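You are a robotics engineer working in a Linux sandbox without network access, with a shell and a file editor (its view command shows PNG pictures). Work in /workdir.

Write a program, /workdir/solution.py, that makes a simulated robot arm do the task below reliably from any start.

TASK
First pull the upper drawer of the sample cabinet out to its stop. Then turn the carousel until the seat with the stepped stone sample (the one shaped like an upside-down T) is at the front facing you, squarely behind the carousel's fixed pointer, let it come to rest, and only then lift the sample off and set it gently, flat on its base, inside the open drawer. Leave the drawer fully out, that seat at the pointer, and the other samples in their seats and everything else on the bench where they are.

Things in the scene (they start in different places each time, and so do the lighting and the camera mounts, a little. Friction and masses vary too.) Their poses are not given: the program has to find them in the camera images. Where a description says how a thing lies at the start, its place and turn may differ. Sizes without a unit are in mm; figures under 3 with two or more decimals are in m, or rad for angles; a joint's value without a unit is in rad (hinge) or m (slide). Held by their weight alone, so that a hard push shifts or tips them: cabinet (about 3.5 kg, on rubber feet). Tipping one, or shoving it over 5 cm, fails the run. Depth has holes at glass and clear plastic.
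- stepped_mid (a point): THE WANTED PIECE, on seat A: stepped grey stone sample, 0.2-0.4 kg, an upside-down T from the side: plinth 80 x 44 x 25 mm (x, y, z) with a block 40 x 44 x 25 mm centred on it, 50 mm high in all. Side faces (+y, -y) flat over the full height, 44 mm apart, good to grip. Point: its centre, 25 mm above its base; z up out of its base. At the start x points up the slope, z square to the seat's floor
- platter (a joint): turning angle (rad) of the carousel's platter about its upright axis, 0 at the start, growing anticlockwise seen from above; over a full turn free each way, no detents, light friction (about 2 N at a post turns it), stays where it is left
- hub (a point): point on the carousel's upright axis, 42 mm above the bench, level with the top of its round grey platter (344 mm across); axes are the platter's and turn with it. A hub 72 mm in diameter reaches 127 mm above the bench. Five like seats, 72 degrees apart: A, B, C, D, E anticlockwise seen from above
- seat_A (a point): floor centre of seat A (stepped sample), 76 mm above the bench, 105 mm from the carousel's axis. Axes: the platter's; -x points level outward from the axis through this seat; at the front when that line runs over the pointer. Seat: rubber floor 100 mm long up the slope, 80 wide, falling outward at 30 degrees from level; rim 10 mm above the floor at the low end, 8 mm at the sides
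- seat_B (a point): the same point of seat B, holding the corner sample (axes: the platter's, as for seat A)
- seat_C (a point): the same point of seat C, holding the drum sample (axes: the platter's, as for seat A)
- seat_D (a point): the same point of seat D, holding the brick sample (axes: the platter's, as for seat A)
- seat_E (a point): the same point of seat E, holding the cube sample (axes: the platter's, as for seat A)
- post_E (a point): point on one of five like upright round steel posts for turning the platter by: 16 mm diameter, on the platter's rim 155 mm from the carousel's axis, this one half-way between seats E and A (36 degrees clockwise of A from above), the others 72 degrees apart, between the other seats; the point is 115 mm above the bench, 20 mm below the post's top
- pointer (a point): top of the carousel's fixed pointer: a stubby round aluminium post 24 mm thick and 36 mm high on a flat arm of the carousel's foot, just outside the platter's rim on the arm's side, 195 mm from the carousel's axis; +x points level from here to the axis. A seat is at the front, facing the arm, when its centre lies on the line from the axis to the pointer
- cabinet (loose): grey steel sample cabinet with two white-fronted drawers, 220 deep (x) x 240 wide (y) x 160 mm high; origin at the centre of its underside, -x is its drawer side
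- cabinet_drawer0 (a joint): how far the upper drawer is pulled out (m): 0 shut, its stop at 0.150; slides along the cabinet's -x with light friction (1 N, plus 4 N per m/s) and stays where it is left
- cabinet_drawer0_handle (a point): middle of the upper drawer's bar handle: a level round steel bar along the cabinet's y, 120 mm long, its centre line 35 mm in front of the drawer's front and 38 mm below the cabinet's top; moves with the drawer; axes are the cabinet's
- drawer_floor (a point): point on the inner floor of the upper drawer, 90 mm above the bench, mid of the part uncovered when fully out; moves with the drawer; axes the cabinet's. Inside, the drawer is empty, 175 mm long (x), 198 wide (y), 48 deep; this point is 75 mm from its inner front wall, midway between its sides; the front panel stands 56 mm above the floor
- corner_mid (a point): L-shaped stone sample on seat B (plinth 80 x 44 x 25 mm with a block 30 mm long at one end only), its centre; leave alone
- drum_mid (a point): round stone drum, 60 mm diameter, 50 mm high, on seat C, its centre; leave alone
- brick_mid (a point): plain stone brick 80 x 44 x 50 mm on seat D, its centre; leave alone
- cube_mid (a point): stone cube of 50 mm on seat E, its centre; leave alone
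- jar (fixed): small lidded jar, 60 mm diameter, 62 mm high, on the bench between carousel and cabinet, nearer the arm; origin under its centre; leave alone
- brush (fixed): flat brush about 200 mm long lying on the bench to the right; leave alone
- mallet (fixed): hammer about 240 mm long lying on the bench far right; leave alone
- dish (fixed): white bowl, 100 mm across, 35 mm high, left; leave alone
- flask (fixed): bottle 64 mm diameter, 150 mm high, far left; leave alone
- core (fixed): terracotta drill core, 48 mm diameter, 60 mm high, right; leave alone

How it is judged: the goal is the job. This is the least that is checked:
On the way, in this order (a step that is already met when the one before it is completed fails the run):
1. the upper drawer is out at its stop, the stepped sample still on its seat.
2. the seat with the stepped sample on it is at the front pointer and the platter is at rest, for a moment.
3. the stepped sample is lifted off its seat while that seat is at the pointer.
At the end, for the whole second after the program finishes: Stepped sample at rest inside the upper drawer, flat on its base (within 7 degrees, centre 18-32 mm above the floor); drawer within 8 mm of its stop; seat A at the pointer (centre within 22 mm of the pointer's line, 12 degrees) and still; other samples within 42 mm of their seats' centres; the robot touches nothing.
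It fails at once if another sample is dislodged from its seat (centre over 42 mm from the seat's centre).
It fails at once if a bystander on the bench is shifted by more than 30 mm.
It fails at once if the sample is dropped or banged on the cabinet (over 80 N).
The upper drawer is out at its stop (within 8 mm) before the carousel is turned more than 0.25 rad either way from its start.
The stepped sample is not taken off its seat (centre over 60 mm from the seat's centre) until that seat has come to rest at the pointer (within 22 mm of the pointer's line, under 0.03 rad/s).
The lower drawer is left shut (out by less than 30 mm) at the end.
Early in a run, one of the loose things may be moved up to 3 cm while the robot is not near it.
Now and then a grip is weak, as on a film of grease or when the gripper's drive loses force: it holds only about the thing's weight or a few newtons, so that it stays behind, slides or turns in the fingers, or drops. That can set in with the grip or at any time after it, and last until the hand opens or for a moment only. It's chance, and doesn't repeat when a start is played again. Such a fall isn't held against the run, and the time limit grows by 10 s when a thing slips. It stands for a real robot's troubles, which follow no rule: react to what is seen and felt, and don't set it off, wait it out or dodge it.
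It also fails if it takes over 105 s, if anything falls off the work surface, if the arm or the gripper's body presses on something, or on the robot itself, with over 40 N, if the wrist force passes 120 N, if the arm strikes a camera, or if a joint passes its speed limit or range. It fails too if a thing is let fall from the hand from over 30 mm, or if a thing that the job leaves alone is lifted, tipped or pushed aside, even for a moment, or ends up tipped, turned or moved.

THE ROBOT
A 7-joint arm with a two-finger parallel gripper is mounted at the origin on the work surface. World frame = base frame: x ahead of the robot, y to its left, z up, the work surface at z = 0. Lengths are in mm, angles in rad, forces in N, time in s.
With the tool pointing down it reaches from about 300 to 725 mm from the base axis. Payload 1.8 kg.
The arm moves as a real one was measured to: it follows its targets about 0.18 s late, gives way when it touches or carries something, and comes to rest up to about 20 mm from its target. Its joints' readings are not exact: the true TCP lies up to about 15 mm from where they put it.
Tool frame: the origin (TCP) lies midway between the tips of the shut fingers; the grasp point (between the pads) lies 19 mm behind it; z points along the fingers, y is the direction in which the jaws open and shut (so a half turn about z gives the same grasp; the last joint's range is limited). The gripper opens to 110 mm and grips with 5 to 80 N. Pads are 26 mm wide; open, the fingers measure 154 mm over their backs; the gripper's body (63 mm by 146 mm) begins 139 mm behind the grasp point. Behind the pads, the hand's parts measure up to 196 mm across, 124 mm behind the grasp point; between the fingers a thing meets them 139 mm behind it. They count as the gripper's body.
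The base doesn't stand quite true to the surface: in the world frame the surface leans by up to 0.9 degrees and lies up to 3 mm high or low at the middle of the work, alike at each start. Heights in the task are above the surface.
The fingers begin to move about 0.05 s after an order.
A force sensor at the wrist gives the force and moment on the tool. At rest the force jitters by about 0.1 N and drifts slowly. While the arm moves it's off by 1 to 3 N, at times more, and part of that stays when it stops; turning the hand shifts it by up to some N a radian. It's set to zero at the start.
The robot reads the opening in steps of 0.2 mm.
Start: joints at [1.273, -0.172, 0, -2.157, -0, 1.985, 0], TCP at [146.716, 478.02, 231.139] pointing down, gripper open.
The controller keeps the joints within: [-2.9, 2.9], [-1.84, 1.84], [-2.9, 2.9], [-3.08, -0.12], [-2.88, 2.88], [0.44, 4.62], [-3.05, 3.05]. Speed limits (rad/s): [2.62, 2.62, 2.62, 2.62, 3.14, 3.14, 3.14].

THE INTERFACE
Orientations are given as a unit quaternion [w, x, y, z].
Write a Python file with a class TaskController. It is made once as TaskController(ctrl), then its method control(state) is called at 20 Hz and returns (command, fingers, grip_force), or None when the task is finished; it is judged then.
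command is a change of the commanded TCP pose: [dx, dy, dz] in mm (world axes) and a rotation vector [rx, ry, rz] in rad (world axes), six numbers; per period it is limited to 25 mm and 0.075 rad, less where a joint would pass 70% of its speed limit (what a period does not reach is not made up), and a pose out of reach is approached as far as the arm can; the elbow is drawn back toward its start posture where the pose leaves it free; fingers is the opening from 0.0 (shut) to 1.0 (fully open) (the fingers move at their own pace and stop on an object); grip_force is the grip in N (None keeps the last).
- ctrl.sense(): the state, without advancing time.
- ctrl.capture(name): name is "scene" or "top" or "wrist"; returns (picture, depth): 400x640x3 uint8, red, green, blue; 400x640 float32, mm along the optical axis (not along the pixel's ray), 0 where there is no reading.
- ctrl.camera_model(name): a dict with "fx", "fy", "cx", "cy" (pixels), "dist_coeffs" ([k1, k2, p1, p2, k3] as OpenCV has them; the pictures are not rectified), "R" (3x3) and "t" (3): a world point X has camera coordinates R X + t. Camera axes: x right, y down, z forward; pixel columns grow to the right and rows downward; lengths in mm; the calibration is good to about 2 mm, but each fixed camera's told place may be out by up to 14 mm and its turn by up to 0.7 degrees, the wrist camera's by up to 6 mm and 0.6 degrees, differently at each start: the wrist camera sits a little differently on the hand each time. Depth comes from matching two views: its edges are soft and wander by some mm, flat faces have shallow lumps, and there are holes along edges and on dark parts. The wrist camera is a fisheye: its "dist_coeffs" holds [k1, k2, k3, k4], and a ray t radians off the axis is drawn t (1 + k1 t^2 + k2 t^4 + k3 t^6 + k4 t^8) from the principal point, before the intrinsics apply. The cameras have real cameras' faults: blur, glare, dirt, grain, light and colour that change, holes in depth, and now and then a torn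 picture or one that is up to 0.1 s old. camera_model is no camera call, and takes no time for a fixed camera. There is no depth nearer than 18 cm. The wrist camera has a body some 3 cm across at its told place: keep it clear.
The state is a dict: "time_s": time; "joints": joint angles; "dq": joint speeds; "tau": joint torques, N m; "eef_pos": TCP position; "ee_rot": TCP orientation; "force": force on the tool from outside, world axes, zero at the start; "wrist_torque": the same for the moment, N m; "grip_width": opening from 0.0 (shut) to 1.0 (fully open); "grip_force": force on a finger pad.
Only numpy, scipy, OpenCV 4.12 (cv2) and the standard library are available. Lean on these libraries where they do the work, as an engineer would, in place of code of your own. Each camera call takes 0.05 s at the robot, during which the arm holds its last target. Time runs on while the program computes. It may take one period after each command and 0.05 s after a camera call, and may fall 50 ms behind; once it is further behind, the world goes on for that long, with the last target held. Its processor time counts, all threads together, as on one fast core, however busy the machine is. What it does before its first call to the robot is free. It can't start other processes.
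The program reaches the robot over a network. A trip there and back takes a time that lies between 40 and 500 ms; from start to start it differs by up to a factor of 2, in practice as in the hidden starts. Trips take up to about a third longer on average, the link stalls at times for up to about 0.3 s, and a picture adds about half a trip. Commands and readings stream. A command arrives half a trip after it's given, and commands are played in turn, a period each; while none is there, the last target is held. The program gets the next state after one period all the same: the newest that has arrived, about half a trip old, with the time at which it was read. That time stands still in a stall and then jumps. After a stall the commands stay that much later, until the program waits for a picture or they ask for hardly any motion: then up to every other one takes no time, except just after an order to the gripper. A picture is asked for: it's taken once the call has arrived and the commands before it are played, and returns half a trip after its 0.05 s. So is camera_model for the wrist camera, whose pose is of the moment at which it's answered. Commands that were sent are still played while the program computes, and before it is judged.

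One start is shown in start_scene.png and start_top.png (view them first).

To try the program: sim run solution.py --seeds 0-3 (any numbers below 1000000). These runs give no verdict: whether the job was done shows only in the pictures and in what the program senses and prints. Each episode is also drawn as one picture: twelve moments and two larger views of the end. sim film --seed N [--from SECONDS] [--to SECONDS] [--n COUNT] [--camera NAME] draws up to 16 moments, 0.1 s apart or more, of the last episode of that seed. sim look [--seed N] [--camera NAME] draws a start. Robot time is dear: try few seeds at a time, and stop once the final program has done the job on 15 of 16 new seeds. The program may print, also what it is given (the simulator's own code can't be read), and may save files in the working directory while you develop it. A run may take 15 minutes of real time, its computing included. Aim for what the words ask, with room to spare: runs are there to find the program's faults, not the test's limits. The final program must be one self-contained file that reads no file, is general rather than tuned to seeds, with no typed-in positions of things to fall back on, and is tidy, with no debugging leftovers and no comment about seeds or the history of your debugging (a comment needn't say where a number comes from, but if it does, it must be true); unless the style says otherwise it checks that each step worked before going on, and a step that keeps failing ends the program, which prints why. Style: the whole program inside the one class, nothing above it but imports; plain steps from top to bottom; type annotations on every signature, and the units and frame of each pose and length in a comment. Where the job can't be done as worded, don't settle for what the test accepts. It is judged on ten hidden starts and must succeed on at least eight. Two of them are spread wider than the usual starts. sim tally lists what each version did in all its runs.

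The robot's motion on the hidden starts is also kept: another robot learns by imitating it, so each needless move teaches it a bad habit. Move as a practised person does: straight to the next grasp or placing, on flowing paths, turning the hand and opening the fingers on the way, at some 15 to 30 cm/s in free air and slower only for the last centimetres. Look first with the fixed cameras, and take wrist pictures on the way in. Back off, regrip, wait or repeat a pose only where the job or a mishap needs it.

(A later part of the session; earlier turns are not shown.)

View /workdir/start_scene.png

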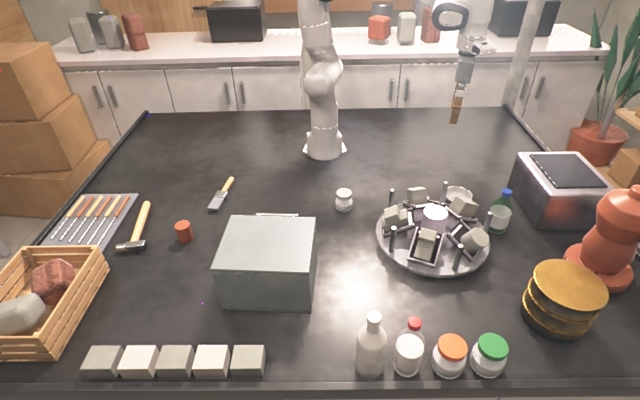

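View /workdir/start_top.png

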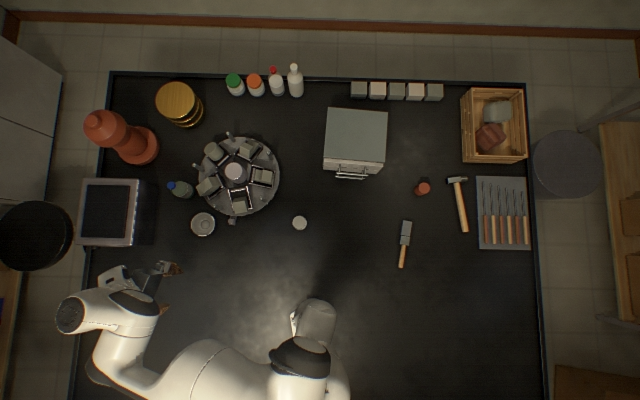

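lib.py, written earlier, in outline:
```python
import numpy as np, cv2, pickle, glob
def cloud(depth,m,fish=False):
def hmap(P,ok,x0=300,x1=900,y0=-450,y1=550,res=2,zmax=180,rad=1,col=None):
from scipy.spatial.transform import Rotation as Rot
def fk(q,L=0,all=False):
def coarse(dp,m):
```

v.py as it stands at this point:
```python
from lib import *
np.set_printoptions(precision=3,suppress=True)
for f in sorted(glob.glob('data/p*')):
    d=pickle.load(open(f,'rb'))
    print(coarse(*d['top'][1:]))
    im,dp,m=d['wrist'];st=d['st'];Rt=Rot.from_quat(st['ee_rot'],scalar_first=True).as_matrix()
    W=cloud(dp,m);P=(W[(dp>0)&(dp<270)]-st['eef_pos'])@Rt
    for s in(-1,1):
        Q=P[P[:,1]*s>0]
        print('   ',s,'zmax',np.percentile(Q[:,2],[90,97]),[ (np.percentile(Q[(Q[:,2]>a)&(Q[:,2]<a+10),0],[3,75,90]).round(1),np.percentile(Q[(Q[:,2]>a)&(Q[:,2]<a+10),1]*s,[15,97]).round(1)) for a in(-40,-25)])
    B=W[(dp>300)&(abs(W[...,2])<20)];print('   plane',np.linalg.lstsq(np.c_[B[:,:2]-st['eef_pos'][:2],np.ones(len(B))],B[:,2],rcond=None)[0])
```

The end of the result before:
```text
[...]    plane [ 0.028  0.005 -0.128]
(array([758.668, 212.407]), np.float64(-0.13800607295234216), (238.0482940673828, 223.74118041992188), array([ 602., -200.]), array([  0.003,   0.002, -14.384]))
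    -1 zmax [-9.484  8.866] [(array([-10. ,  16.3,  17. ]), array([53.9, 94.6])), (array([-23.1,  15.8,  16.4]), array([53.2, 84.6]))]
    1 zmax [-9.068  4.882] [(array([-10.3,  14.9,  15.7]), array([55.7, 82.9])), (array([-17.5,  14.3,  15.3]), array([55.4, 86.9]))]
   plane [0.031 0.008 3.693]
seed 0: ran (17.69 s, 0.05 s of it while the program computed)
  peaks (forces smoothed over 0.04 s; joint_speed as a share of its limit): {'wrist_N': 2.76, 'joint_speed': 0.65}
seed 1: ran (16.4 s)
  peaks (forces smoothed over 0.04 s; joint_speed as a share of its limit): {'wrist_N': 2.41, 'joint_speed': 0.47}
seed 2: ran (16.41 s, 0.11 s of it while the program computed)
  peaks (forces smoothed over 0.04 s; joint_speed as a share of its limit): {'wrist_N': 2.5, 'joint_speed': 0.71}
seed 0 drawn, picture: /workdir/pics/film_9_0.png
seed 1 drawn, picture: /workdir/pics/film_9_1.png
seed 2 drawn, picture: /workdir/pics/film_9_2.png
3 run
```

```bash
cd /workdir; cat > v.py <<'E'
from lib import *
np.set_printoptions(precision=1,suppress=True,linewidth=200)
for n,f in enumerate(sorted(glob.glob('data/q*'))):
    log,shots=pickle.load(open(f,'rb'))
    rows=[]
    for nm,im,dp,m,st,st2 in shots[2:6]:
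        W=cloud(dp,m); c=cv2.applyColorMap(np.clip((W[...,2]+10)/190*255,0,255).astype(np.uint8),cv2.COLORMAP_TURBO);c[dp==0]=0
        rows.append(np.hstack([im[...,::-1],c]))
        B=W[(dp>300)&(abs(W[...,2])<25)];print('   plane',np.linalg.lstsq(np.c_[B[:,:2]-st['eef_pos'][:2],np.ones(len(B))],B[:,2],rcond=None)[0]*[57,57,1],st['time_s'],st2['time_s'])
    cv2.imwrite('abc'[n]+'.png',np.vstack(rows))
    if n==0:
      for st,p,q in log[::3]:
        print('%.2f'%st['time_s'],p,st['eef_pos']-p,np.degrees((Rot.from_quat(st['ee_rot'],scalar_first=True)*Rot.from_quat(q).inv()).as_rotvec()),st['force'],round(st['grip_width'],2))
E
python3 v.py
```

View /workdir/a.png

View /workdir/c.png

View /workdir/pics/film_9_0.png

```text
   plane [ 0.6 -1.3  5.2] 5.625 5.7667
   plane [ 0.7 -1.3  6.1] 7.6083 7.75
   plane [ 1.6 -0.4  6.3] 12.2 12.35
   plane [1.4 0.  7.3] 14.3583 14.4917
0.00 [146.8 477.2 229.6] [-0.2  0.4  0. ] [-0.  0.  0.] [0. 0. 0.] 1.0
0.77 [149.6 472.1 229.5] [-3.   5.5  0.2] [-0.1  0.1  0.7] [-0.1 -0.1 -0.1] 1.0
0.93 [155.5 461.3 229.1] [-8.9 16.3  0.5] [-0.2  0.4  2. ] [-0.2  0.1  0.1] 1.0
1.07 [164.2 445.3 228.7] [-16.9  31.3   0.1] [-0.6  0.8  3.8] [-0.3 -0.2  0.6] 1.0
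1.22 [175.5 424.6 228.1] [-24.9  47.3  -1.9] [-1.2  1.5  5.7] [-0.8  0.2  0.1] 1.0
1.38 [189.1 399.8 227.3] [-30.9  59.9  -3.3] [-1.7  2.3  7.3] [-0.2 -0.1 -0.9] 1.0
1.52 [204.7 371.3 226.5] [-35.2  70.5  -2.4] [-1.9  2.8  8.5] [ 0.5  0.6 -1.2] 1.0
1.67 [222.  339.6 225.5] [-39.5  80.2  -0.8] [-2.1  3.1  9.7] [-0.9  0.7 -0.5] 1.0
1.82 [240.8 305.3 224.5] [-42.7  87.    0.4] [-2.3  3.3 10.7] [ 0.5  1.1 -0.6] 1.0
1.98 [260.7 268.9 223.5] [-44.3  90.4   1.1] [-2.4  3.5 11.2] [-1.1  1.  -0.9] 1.0
2.12 [281.5 230.9 222.3] [-46.2  94.    1.5] [-2.5  3.7 11.8] [-0.4  0.6 -0.3] 1.0
2.27 [302.9 191.7 221.2] [-47.7  96.3   1.8] [-2.5  3.8 12.2] [ 0.8 -0.4  0.2] 1.0
2.41 [324.6 152.  220. ] [-51.2 101.6   2.2] [-2.5  4.  12.9] [-1.   1.2  0.2] 1.0
2.57 [346.4 112.2 218.8] [-51.   99.5   2.2] [-2.3  4.  12.4] [-0.1 -0.4  1.1] 1.0
2.72 [367.9  72.8 217.7] [-51.7  99.    2.2] [-2.1  3.8 11.7] [-0.6  0.6 -1.4] 1.0
2.87 [388.9  34.3 216.5] [-51.9  97.8   2.1] [-1.7  3.6 11. ] [-0.9  0.2  0.3] 1.0
3.02 [409.1  -2.7 215.4] [-51.4  95.8   2. ] [-1.4  3.3 10.5] [ 0.5 -0.6 -0.3] 1.0
3.17 [428.3 -37.7 214.4] [-51.6  92.9   3.5] [-0.8  2.7 10.1] [ 0.7 -0.4  0.6] 1.0
3.32 [446.1 -70.3 213.4] [-52.6  90.2   3.7] [-0.2  1.9  9.7] [ 0.5 -1.4  0.3] 1.0
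3.47 [462.3 -99.9 212.6] [-52.6  86.7   1.9] [0.3 1.3 9. ] [-1.6  0.   0.2] 1.0
3.62 [ 476.6 -126.1  211.8] [-49.1  79.2   1.5] [0.1 1.  8.2] [-1.2 -1.3  0.3] 1.0
3.77 [ 488.7 -148.2  211.1] [-44.   68.4   1.3] [-0.4  0.8  7.2] [-1.1  0.5 -0.1] 1.0
3.92 [ 498.3 -165.8  210.6] [-38.4  58.5   0.8] [-0.4  0.7  6. ] [-0.   0.3  0.5] 1.0
4.07 [ 505.2 -178.4  210.2] [-32.   47.5   0.1] [-0.2  0.6  4.6] [ 1.2 -0.9 -0.9] 1.0
4.22 [ 509.1 -185.5  210. ] [-24.8  34.9  -0.6] [-0.   0.4  3. ] [ 0.1 -0.2  0.1] 1.0
4.37 [ 509.8 -186.9  210. ] [-16.9  21.1  -1.5] [0.1 0.2 1.3] [-0.9 -0.2 -0. ] 1.0
4.52 [ 509.8 -186.9  210. ] [-11.3  10.1  -2.6] [0.3 0.2 0.1] [-0.6 -0.4  0.8] 1.0
4.66 [ 509.8 -186.9  210. ] [-8.9  4.6 -3.3] [ 0.3  0.2 -0.5] [-0.1 -0.5  0.3] 1.0
4.82 [ 509.8 -186.9  210. ] [-8.2  4.1 -3.3] [ 0.3  0.2 -0.6] [ 0.1  0.  -0. ] 1.0
4.97 [ 509.8 -186.9  210. ] [-7.9  4.8 -2.6] [ 0.3  0.2 -0.6] [-0.3 -0.2 -0.1] 1.0
5.12 [ 509.8 -186.9  210. ] [-7.9  4.8 -2.2] [ 0.3  0.2 -0.6] [-0.2 -0.3 -0. ] 1.0
5.27 [ 509.8 -186.9  210. ] [-8.1  4.6 -2.1] [ 0.3  0.2 -0.6] [-0.1 -0.2  0. ] 1.0
5.81 [ 510.6 -187.   207.4] [-9.1  4.5  0.2] [ 0.2  0.3 -0.6] [-0.2 -0.1  0.2] 1.0
5.96 [ 513.6 -187.4  196.8] [-12.1   5.   10.7] [ 0.2  0.3 -0.6] [-0.2 -0.1  0.2] 1.0
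6.11 [ 517.2 -187.9  184.1] [-15.3   5.4  23.3] [ 0.2  0.3 -0.7] [-0.4 -0.1  0.4] 0.56
6.26 [ 519.6 -188.2  175.7] [-14.7   5.1  28.2] [ 0.2  0.1 -0.6] [-0.3 -0.9  0.8] 0.41
6.41 [ 519.8 -188.2  175. ] [-9.9  4.  19.1] [ 0.2  0.1 -0.6] [-0.5 -0.5  0.1] 0.4
6.56 [ 519.8 -188.2  175. ] [-5.7  2.9  6.5] [ 0.1  0.3 -0.7] [ 0.8 -0.4 -0.7] 0.4
6.71 [ 519.8 -188.2  175. ] [-4.3  2.3 -1.7] [ 0.   0.7 -0.7] [ 0.6 -0.1 -0.9] 0.4
6.86 [ 519.8 -188.2  175. ] [-4.3  2.  -2.6] [-0.   0.7 -0.7] [ 0.  -0.1  0.4] 0.4
7.01 [ 519.8 -188.2  175. ] [-4.3  1.6 -2.1] [-0.   0.7 -0.7] [-0.1 -0.1  0.2] 0.4
7.16 [ 519.8 -188.2  175. ] [-4.2  1.5 -1.7] [-0.   0.6 -0.7] [-0.3 -0.2  0.2] 0.4
7.31 [ 519.8 -188.2  175. ] [-4.   1.5 -1.3] [-0.   0.6 -0.7] [-0.2 -0.   0.4] 0.4
7.85 [ 502.3 -185.9  178.4] [13.6 -0.8 -3.9] [-0.1  0.5 -0.7] [-0.3 -0.1  0.1] 0.4
8.00 [ 462.8 -180.5  186.1] [ 53.2  -6.2 -11.6] [-0.1  0.5 -0.7] [-0.1 -0.1  0.1] 0.5
8.14 [ 420.  -174.6  194.4] [ 93.8 -12.9 -20.8] [-0.1  0.6 -0.8] [ 1.1 -0.1  0.5] 0.93
8.30 [ 393.1 -171.   199.6] [102.4 -15.9 -26.1] [ 0.3  0.6 -1.1] [ 1.3  0.2 -0.5] 1.0
8.44 [ 390.9 -170.7  200. ] [ 69.  -13.1 -19.4] [ 0.8  0.9 -1.2] [ 1.1 -1.8 -0.7] 1.0
8.60 [ 390.9 -170.7  200. ] [27.4 -7.  -5.5] [ 1.2  0.5 -1.2] [-0.9 -0.4 -0.5] 1.0
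8.75 [ 390.9 -170.7  200. ] [ 8.1 -0.5  3. ] [ 1.2 -0.6 -1.1] [-1.1  0.1  0.2] 1.0
8.90 [ 390.9 -170.7  200. ] [3.5 3.3 2.4] [ 1.  -0.8 -0.9] [-0.3  0.3  0.2] 1.0
9.05 [ 391.3 -167.7  200. ] [1.9 1.5 0.4] [ 0.8 -0.5 -1.1] [-0.1 -0.2 -0. ] 1.0
9.20 [ 393.1 -152.9  200. ] [ -0.3 -14.1   0.4] [ 0.6 -0.4 -2.7] [-0.1  0.  -0.2] 1.0
9.35 [ 396.  -127.7  200. ] [ -3.5 -39.7   0.5] [ 0.4 -0.4 -5.2] [-0.  -0.5  0.3] 1.0
9.50 [400.  -94.2 200. ] [ -6.5 -68.5  -0.5] [-0.  -0.1 -7.9] [-0.3 -1.3 -0.3] 1.0
9.65 [404.7 -54.6 200. ] [ -7.7 -92.5  -2.7] [ -0.3   0.2 -10.3] [ 0.6 -2.2  0.2] 1.0
9.79 [409.9 -11.1 200. ] [  -7.  -108.3   -4.1] [ -0.3   0.3 -11.9] [-0.3 -1.8 -0.3] 1.0
9.96 [415.2  34.3 200. ] [  -6.1 -110.6   -3.8] [ -0.3   0.2 -12. ] [-0.  -1.7  0.5] 1.0
10.10 [420.5  79.2 200. ] [  -6.8 -114.5   -2.8] [ -0.3   0.  -12.2] [ 0.5 -1.  -0.1] 1.0
10.26 [425.6 121.7 200. ] [ -10.1 -108.8   -2.8] [ -0.3  -0.  -11.3] [ 0.4 -1.2  1.1] 1.0
10.41 [430.  159.5 200. ] [ -17.2 -102.3   -2.7] [ -0.4  -0.1 -10.2] [-0.8 -0.3 -0.1] 1.0
10.54 [433.7 190.4 200. ] [-20.2 -96.5  -0.8] [-0.5 -0.5 -9.2] [-0.4  0.7 -0.6] 1.0
10.70 [436.3 212.4 200. ] [-18.6 -78.2   0.7] [-0.6 -0.8 -6.9] [0.3 1.9 0.2] 1.0
10.85 [437.6 223.2 200. ] [-15.2 -55.9   0.3] [-0.7 -0.7 -4.4] [-0.3 -0.2  0.5] 1.0
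11.00 [437.7 224.  200. ] [-11.1 -30.4  -1.1] [-0.7 -0.5 -1.7] [ 0.1  0.5 -0. ] 1.0
11.15 [437.7 224.  200. ] [ -8.1 -13.1  -2.6] [-0.6 -0.2  0. ] [-0.2  0.9 -0.1] 1.0
11.31 [437.7 224.  200. ] [-6.6 -6.3 -3.7] [-0.6  0.   0.7] [-0.   0.   0.3] 1.0
11.45 [437.7 224.  200. ] [-6.4 -5.3 -3.8] [-0.5  0.1  0.7] [-0.2 -0.3  0.2] 1.0
11.60 [437.7 224.  200. ] [-6.7 -4.5 -3.5] [-0.4  0.1  0.8] [-0.2 -0.2  0. ] 1.0
11.76 [437.7 224.  200. ] [-7.  -3.7 -3.1] [-0.1  0.2  0.8] [0.1 0.  0.2] 1.0
11.91 [437.7 224.  200. ] [-7.4 -2.9 -2.8] [0.1 0.3 0.8] [ 0.1 -0.   0.1] 1.0
12.45 [434.6 234.  199. ] [ -4.5 -12.4  -1.3] [-0.2  1.6  4.4] [ 0.1 -0.3 -0. ] 1.0
12.60 [427.2 257.8 196.5] [  2.9 -36.2   1.2] [-1.1  4.6 12.8] [-0.1 -0.6 -0.2] 1.0
12.75 [418.5 286.2 193.5] [ 14.1 -61.4   5.9] [-1.8  7.7 20.9] [ 1.5 -1.8  0.9] 1.0
12.91 [411.1 310.  191. ] [ 21.9 -63.3   8.6] [-1.9  8.6 22.6] [ 0.5 -0.9  0.3] 1.0
13.06 [408. 320. 190.] [ 14.6 -38.7   4.6] [-1.3  7.  17.6] [ 0.4 -0.2  0.7] 1.0
13.20 [408. 320. 190.] [  0.8 -10.5  -2.1] [-0.5  4.3  9.6] [ 0.   0.8 -0.3] 1.0
13.35 [408. 320. 190.] [-10.6   3.4  -8.3] [-0.3  2.2  4. ] [-1.5  1.8 -1.6] 1.0
13.50 [408. 320. 190.] [-11.2   4.2  -8.7] [-0.1  1.4  2.2] [-0.4  0.2  0.1] 1.0
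13.65 [408. 320. 190.] [-7.  -0.1 -7.3] [-0.2  1.1  1.6] [ 0.1 -0.4  0.6] 1.0
13.80 [408. 320. 190.] [-3.5 -3.5 -5.6] [-0.4  0.7  1.3] [-0.2 -0.4  0.1] 1.0
13.95 [408. 320. 190.] [-1.3 -5.2 -3.7] [-0.5  0.3  1.1] [-0.2 -0.1  0. ] 1.0
   plane [ 0.2 -1.   6.9] 6.3667 6.5333
   plane [ 0.3 -0.9  7.3] 8.4333 8.5917
   plane [ 1.  -0.3  6.9] 13.3 13.4583
   plane [ 1.2 -0.   8.5] 15.525 15.7
   plane [ 1.5 -0.1 10.2] 3.9333 4.1083
   plane [ 1.4 -0.1 10. ] 6.0417 6.2417
   plane [-1.  -1.8  3.4] 11.9167 12.1
   plane [ 0.3 -1.1  6.2] 14.1833 14.3667
```

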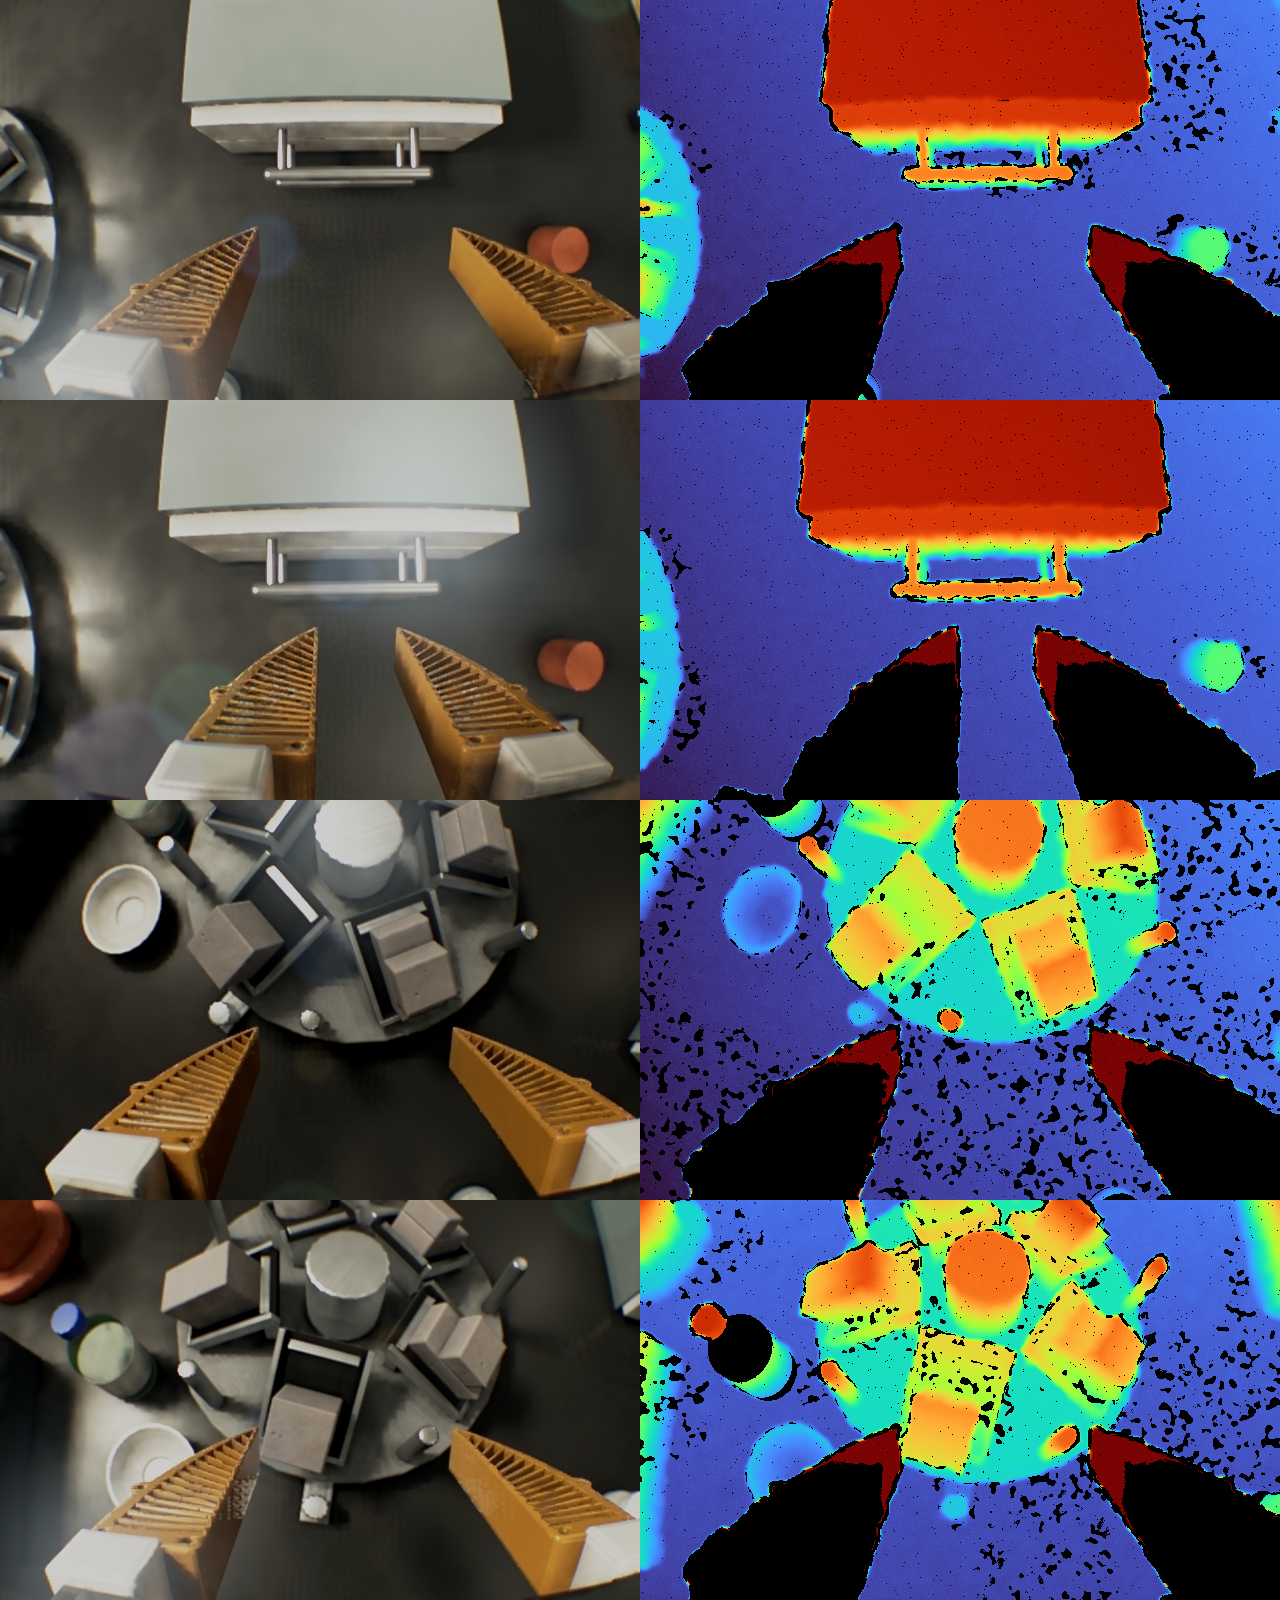

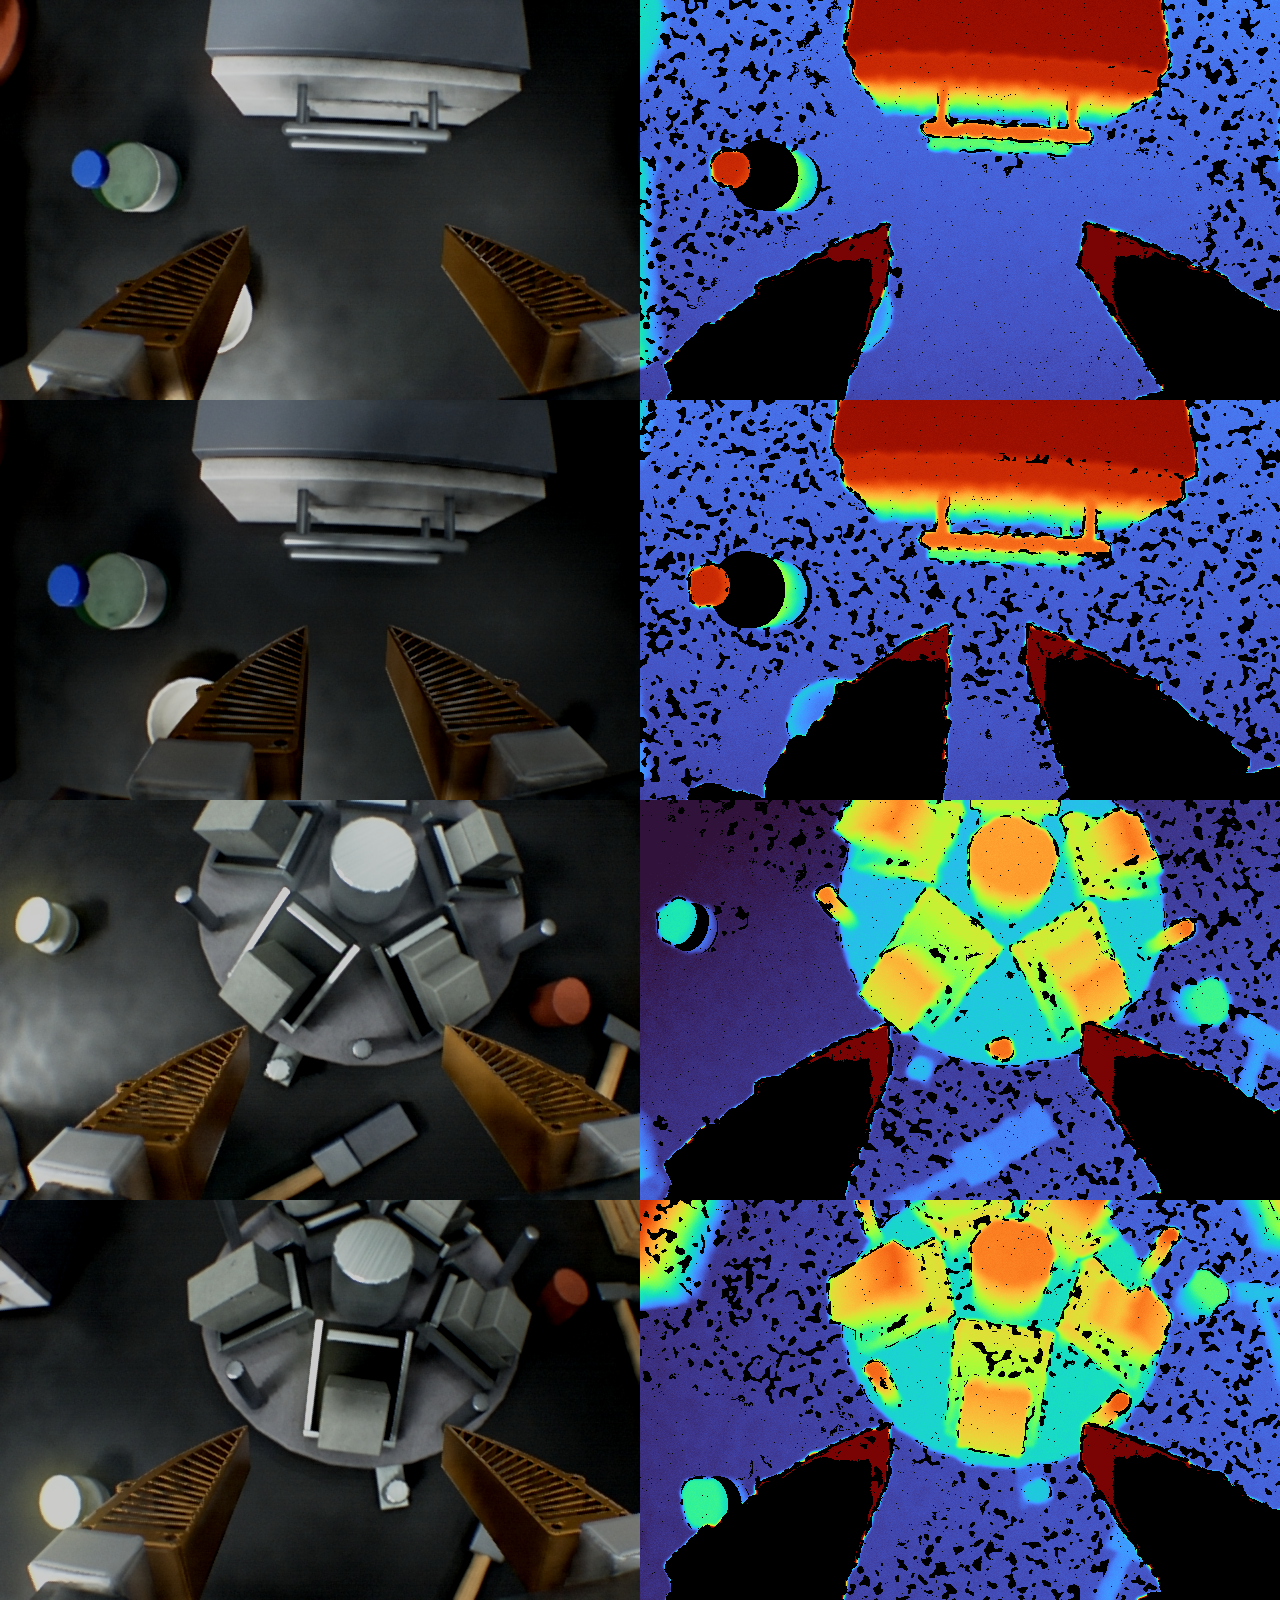

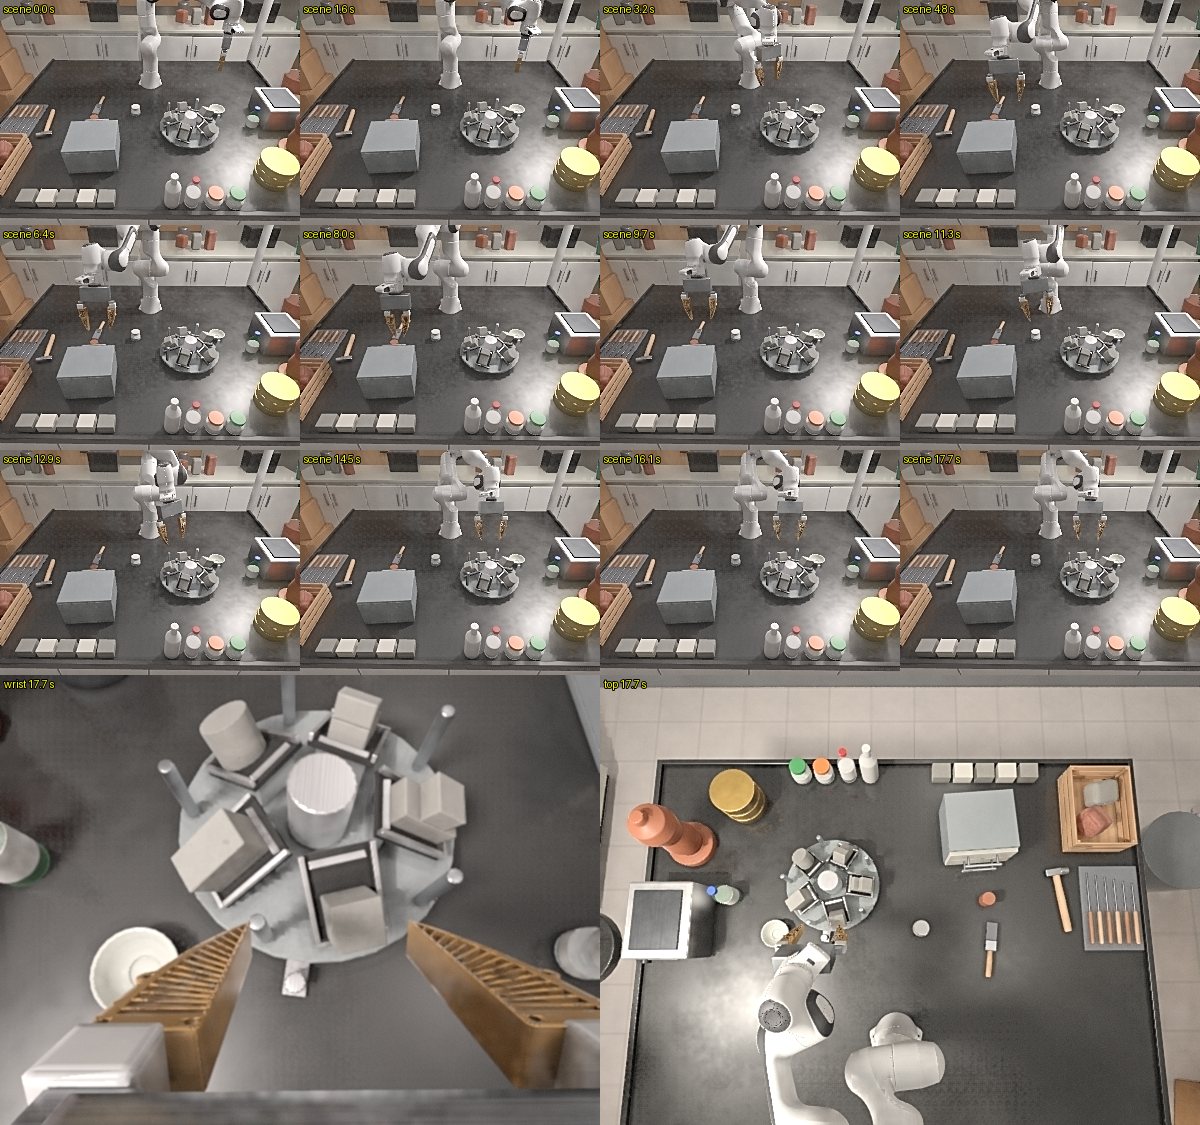

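```bash
cd /workdir; cat > v.py <<'E'
from lib import *
np.set_printoptions(precision=1,suppress=True,linewidth=200)
def lev(sh):
    nm,im,dp,m,st,st2=sh
    ok=(cv2.erode(dp,np.ones((3,3)))>0)&(cv2.morphologyEx(dp,cv2.MORPH_GRADIENT,np.ones((3,3)))<8)
    W=cloud(dp,m)[ok];B=W[abs(W[:,2])<25];A=np.c_[B[:,:2],np.ones(len(B))];k=slice(None)
    for t in(5,3,2):
        c=np.linalg.lstsq(A[k],B[k,2],rcond=None)[0];k=abs(A@c-B[:,2])<t
    R=Rot.align_vectors([0,0,1],[-c[0],-c[1],1])[0];W=R.apply(W-st['eef_pos'])+st['eef_pos']
    W[:,2]-=np.median(W[abs(W[:,2])<25,2]);return W
def plot(u,v,s=5,W=640,H=500):
    im=np.zeros((H,W,3),np.uint8)
    for g in range(0,max(W,H),10*s): im[:,g:g+1]=60; im[max(H-1-g,0)]=60
    i=(H-1-v*s).astype(int);j=(u*s).astype(int);k=(i>=0)&(i<H)&(j>=0)&(j<W);im[i[k],j[k]]=255;return im
rows=[]
for n,f in enumerate(sorted(glob.glob('data/q*'))):
    log,shots=pickle.load(open(f,'rb'))
    W=lev(shots[3]);cab,yaw,_,hub,_=coarse(*shots[0][2:4])
    Q=Rot.from_euler('z',-yaw).apply(W-np.r_[cab,0])
    h=Q[(abs(Q[:,2]-125)<6)&(abs(Q[:,1])<90)&(Q[:,0]>-200)];h=h[h[:,0]<np.percentile(h[:,0],5)+13]
    a=np.polyfit(h[:,1],h[:,0],1);Q=Rot.from_euler('z',a[0]).apply(Q-np.r_[h[:,:2].mean(0),0]);print(h.mean(0),a[0]*57)
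    S=Q[abs(Q[:,1])<35];U=Q[(Q[:,2]>115)&(Q[:,2]<165)]
    r=[plot(S[:,0]+20,S[:,2]-70,W=500),plot(U[:,1]+130,U[:,0]+20,2,W=540)]
    W=lev(shots[4]);t=W[(abs(W[:,2]-127)<3)&(np.hypot(*(W[:,:2]-hub).T)<55)];c=t[:,:2].mean(0);print(c-hub,t[:,2].mean())
    W[:,:2]-=c;p=W[(W[:,2]>128)&(W[:,2]<140)&(abs(np.hypot(W[:,0],W[:,1])-157)<10)];an=np.arctan2(-p[:,1],-p[:,0]);an=np.median(an[(an>.2)&(an<1.05)])+np.pi/5
    Q=Rot.from_euler('z',-an).apply(W);S=Q[abs(Q[:,1])<15];im=plot(S[:,0]+170,S[:,2]-40)
    Q=Rot.from_euler('z',-an+np.pi*.4).apply(W);S=Q[abs(Q[:,1])<15];im[...,2]=plot(S[:,0]+170,S[:,2]-40)[...,2]
    Q=Rot.from_euler('z',-an-np.pi*.4).apply(W);S=Q[abs(Q[:,1])<15];im[...,0]=plot(S[:,0]+170,S[:,2]-40)[...,2];r.append(im)
    rows.append(np.hstack(r))
cv2.imwrite('a.png',np.vstack(rows))
E
python3 v.py
```

View /workdir/a.png

```text
[-141.6    1.1  126.8] -0.33043889683075856
[-14.2 -15.2] 126.59474452540036
[-155.8  -29.2  127.1] -2.301486267257258
[-13.4 -12.2] 127.01072090109558
[-111.   -15.7  126.5] 1.0046268284076694
[ -7.8 -24.6] 126.43518927881604
```

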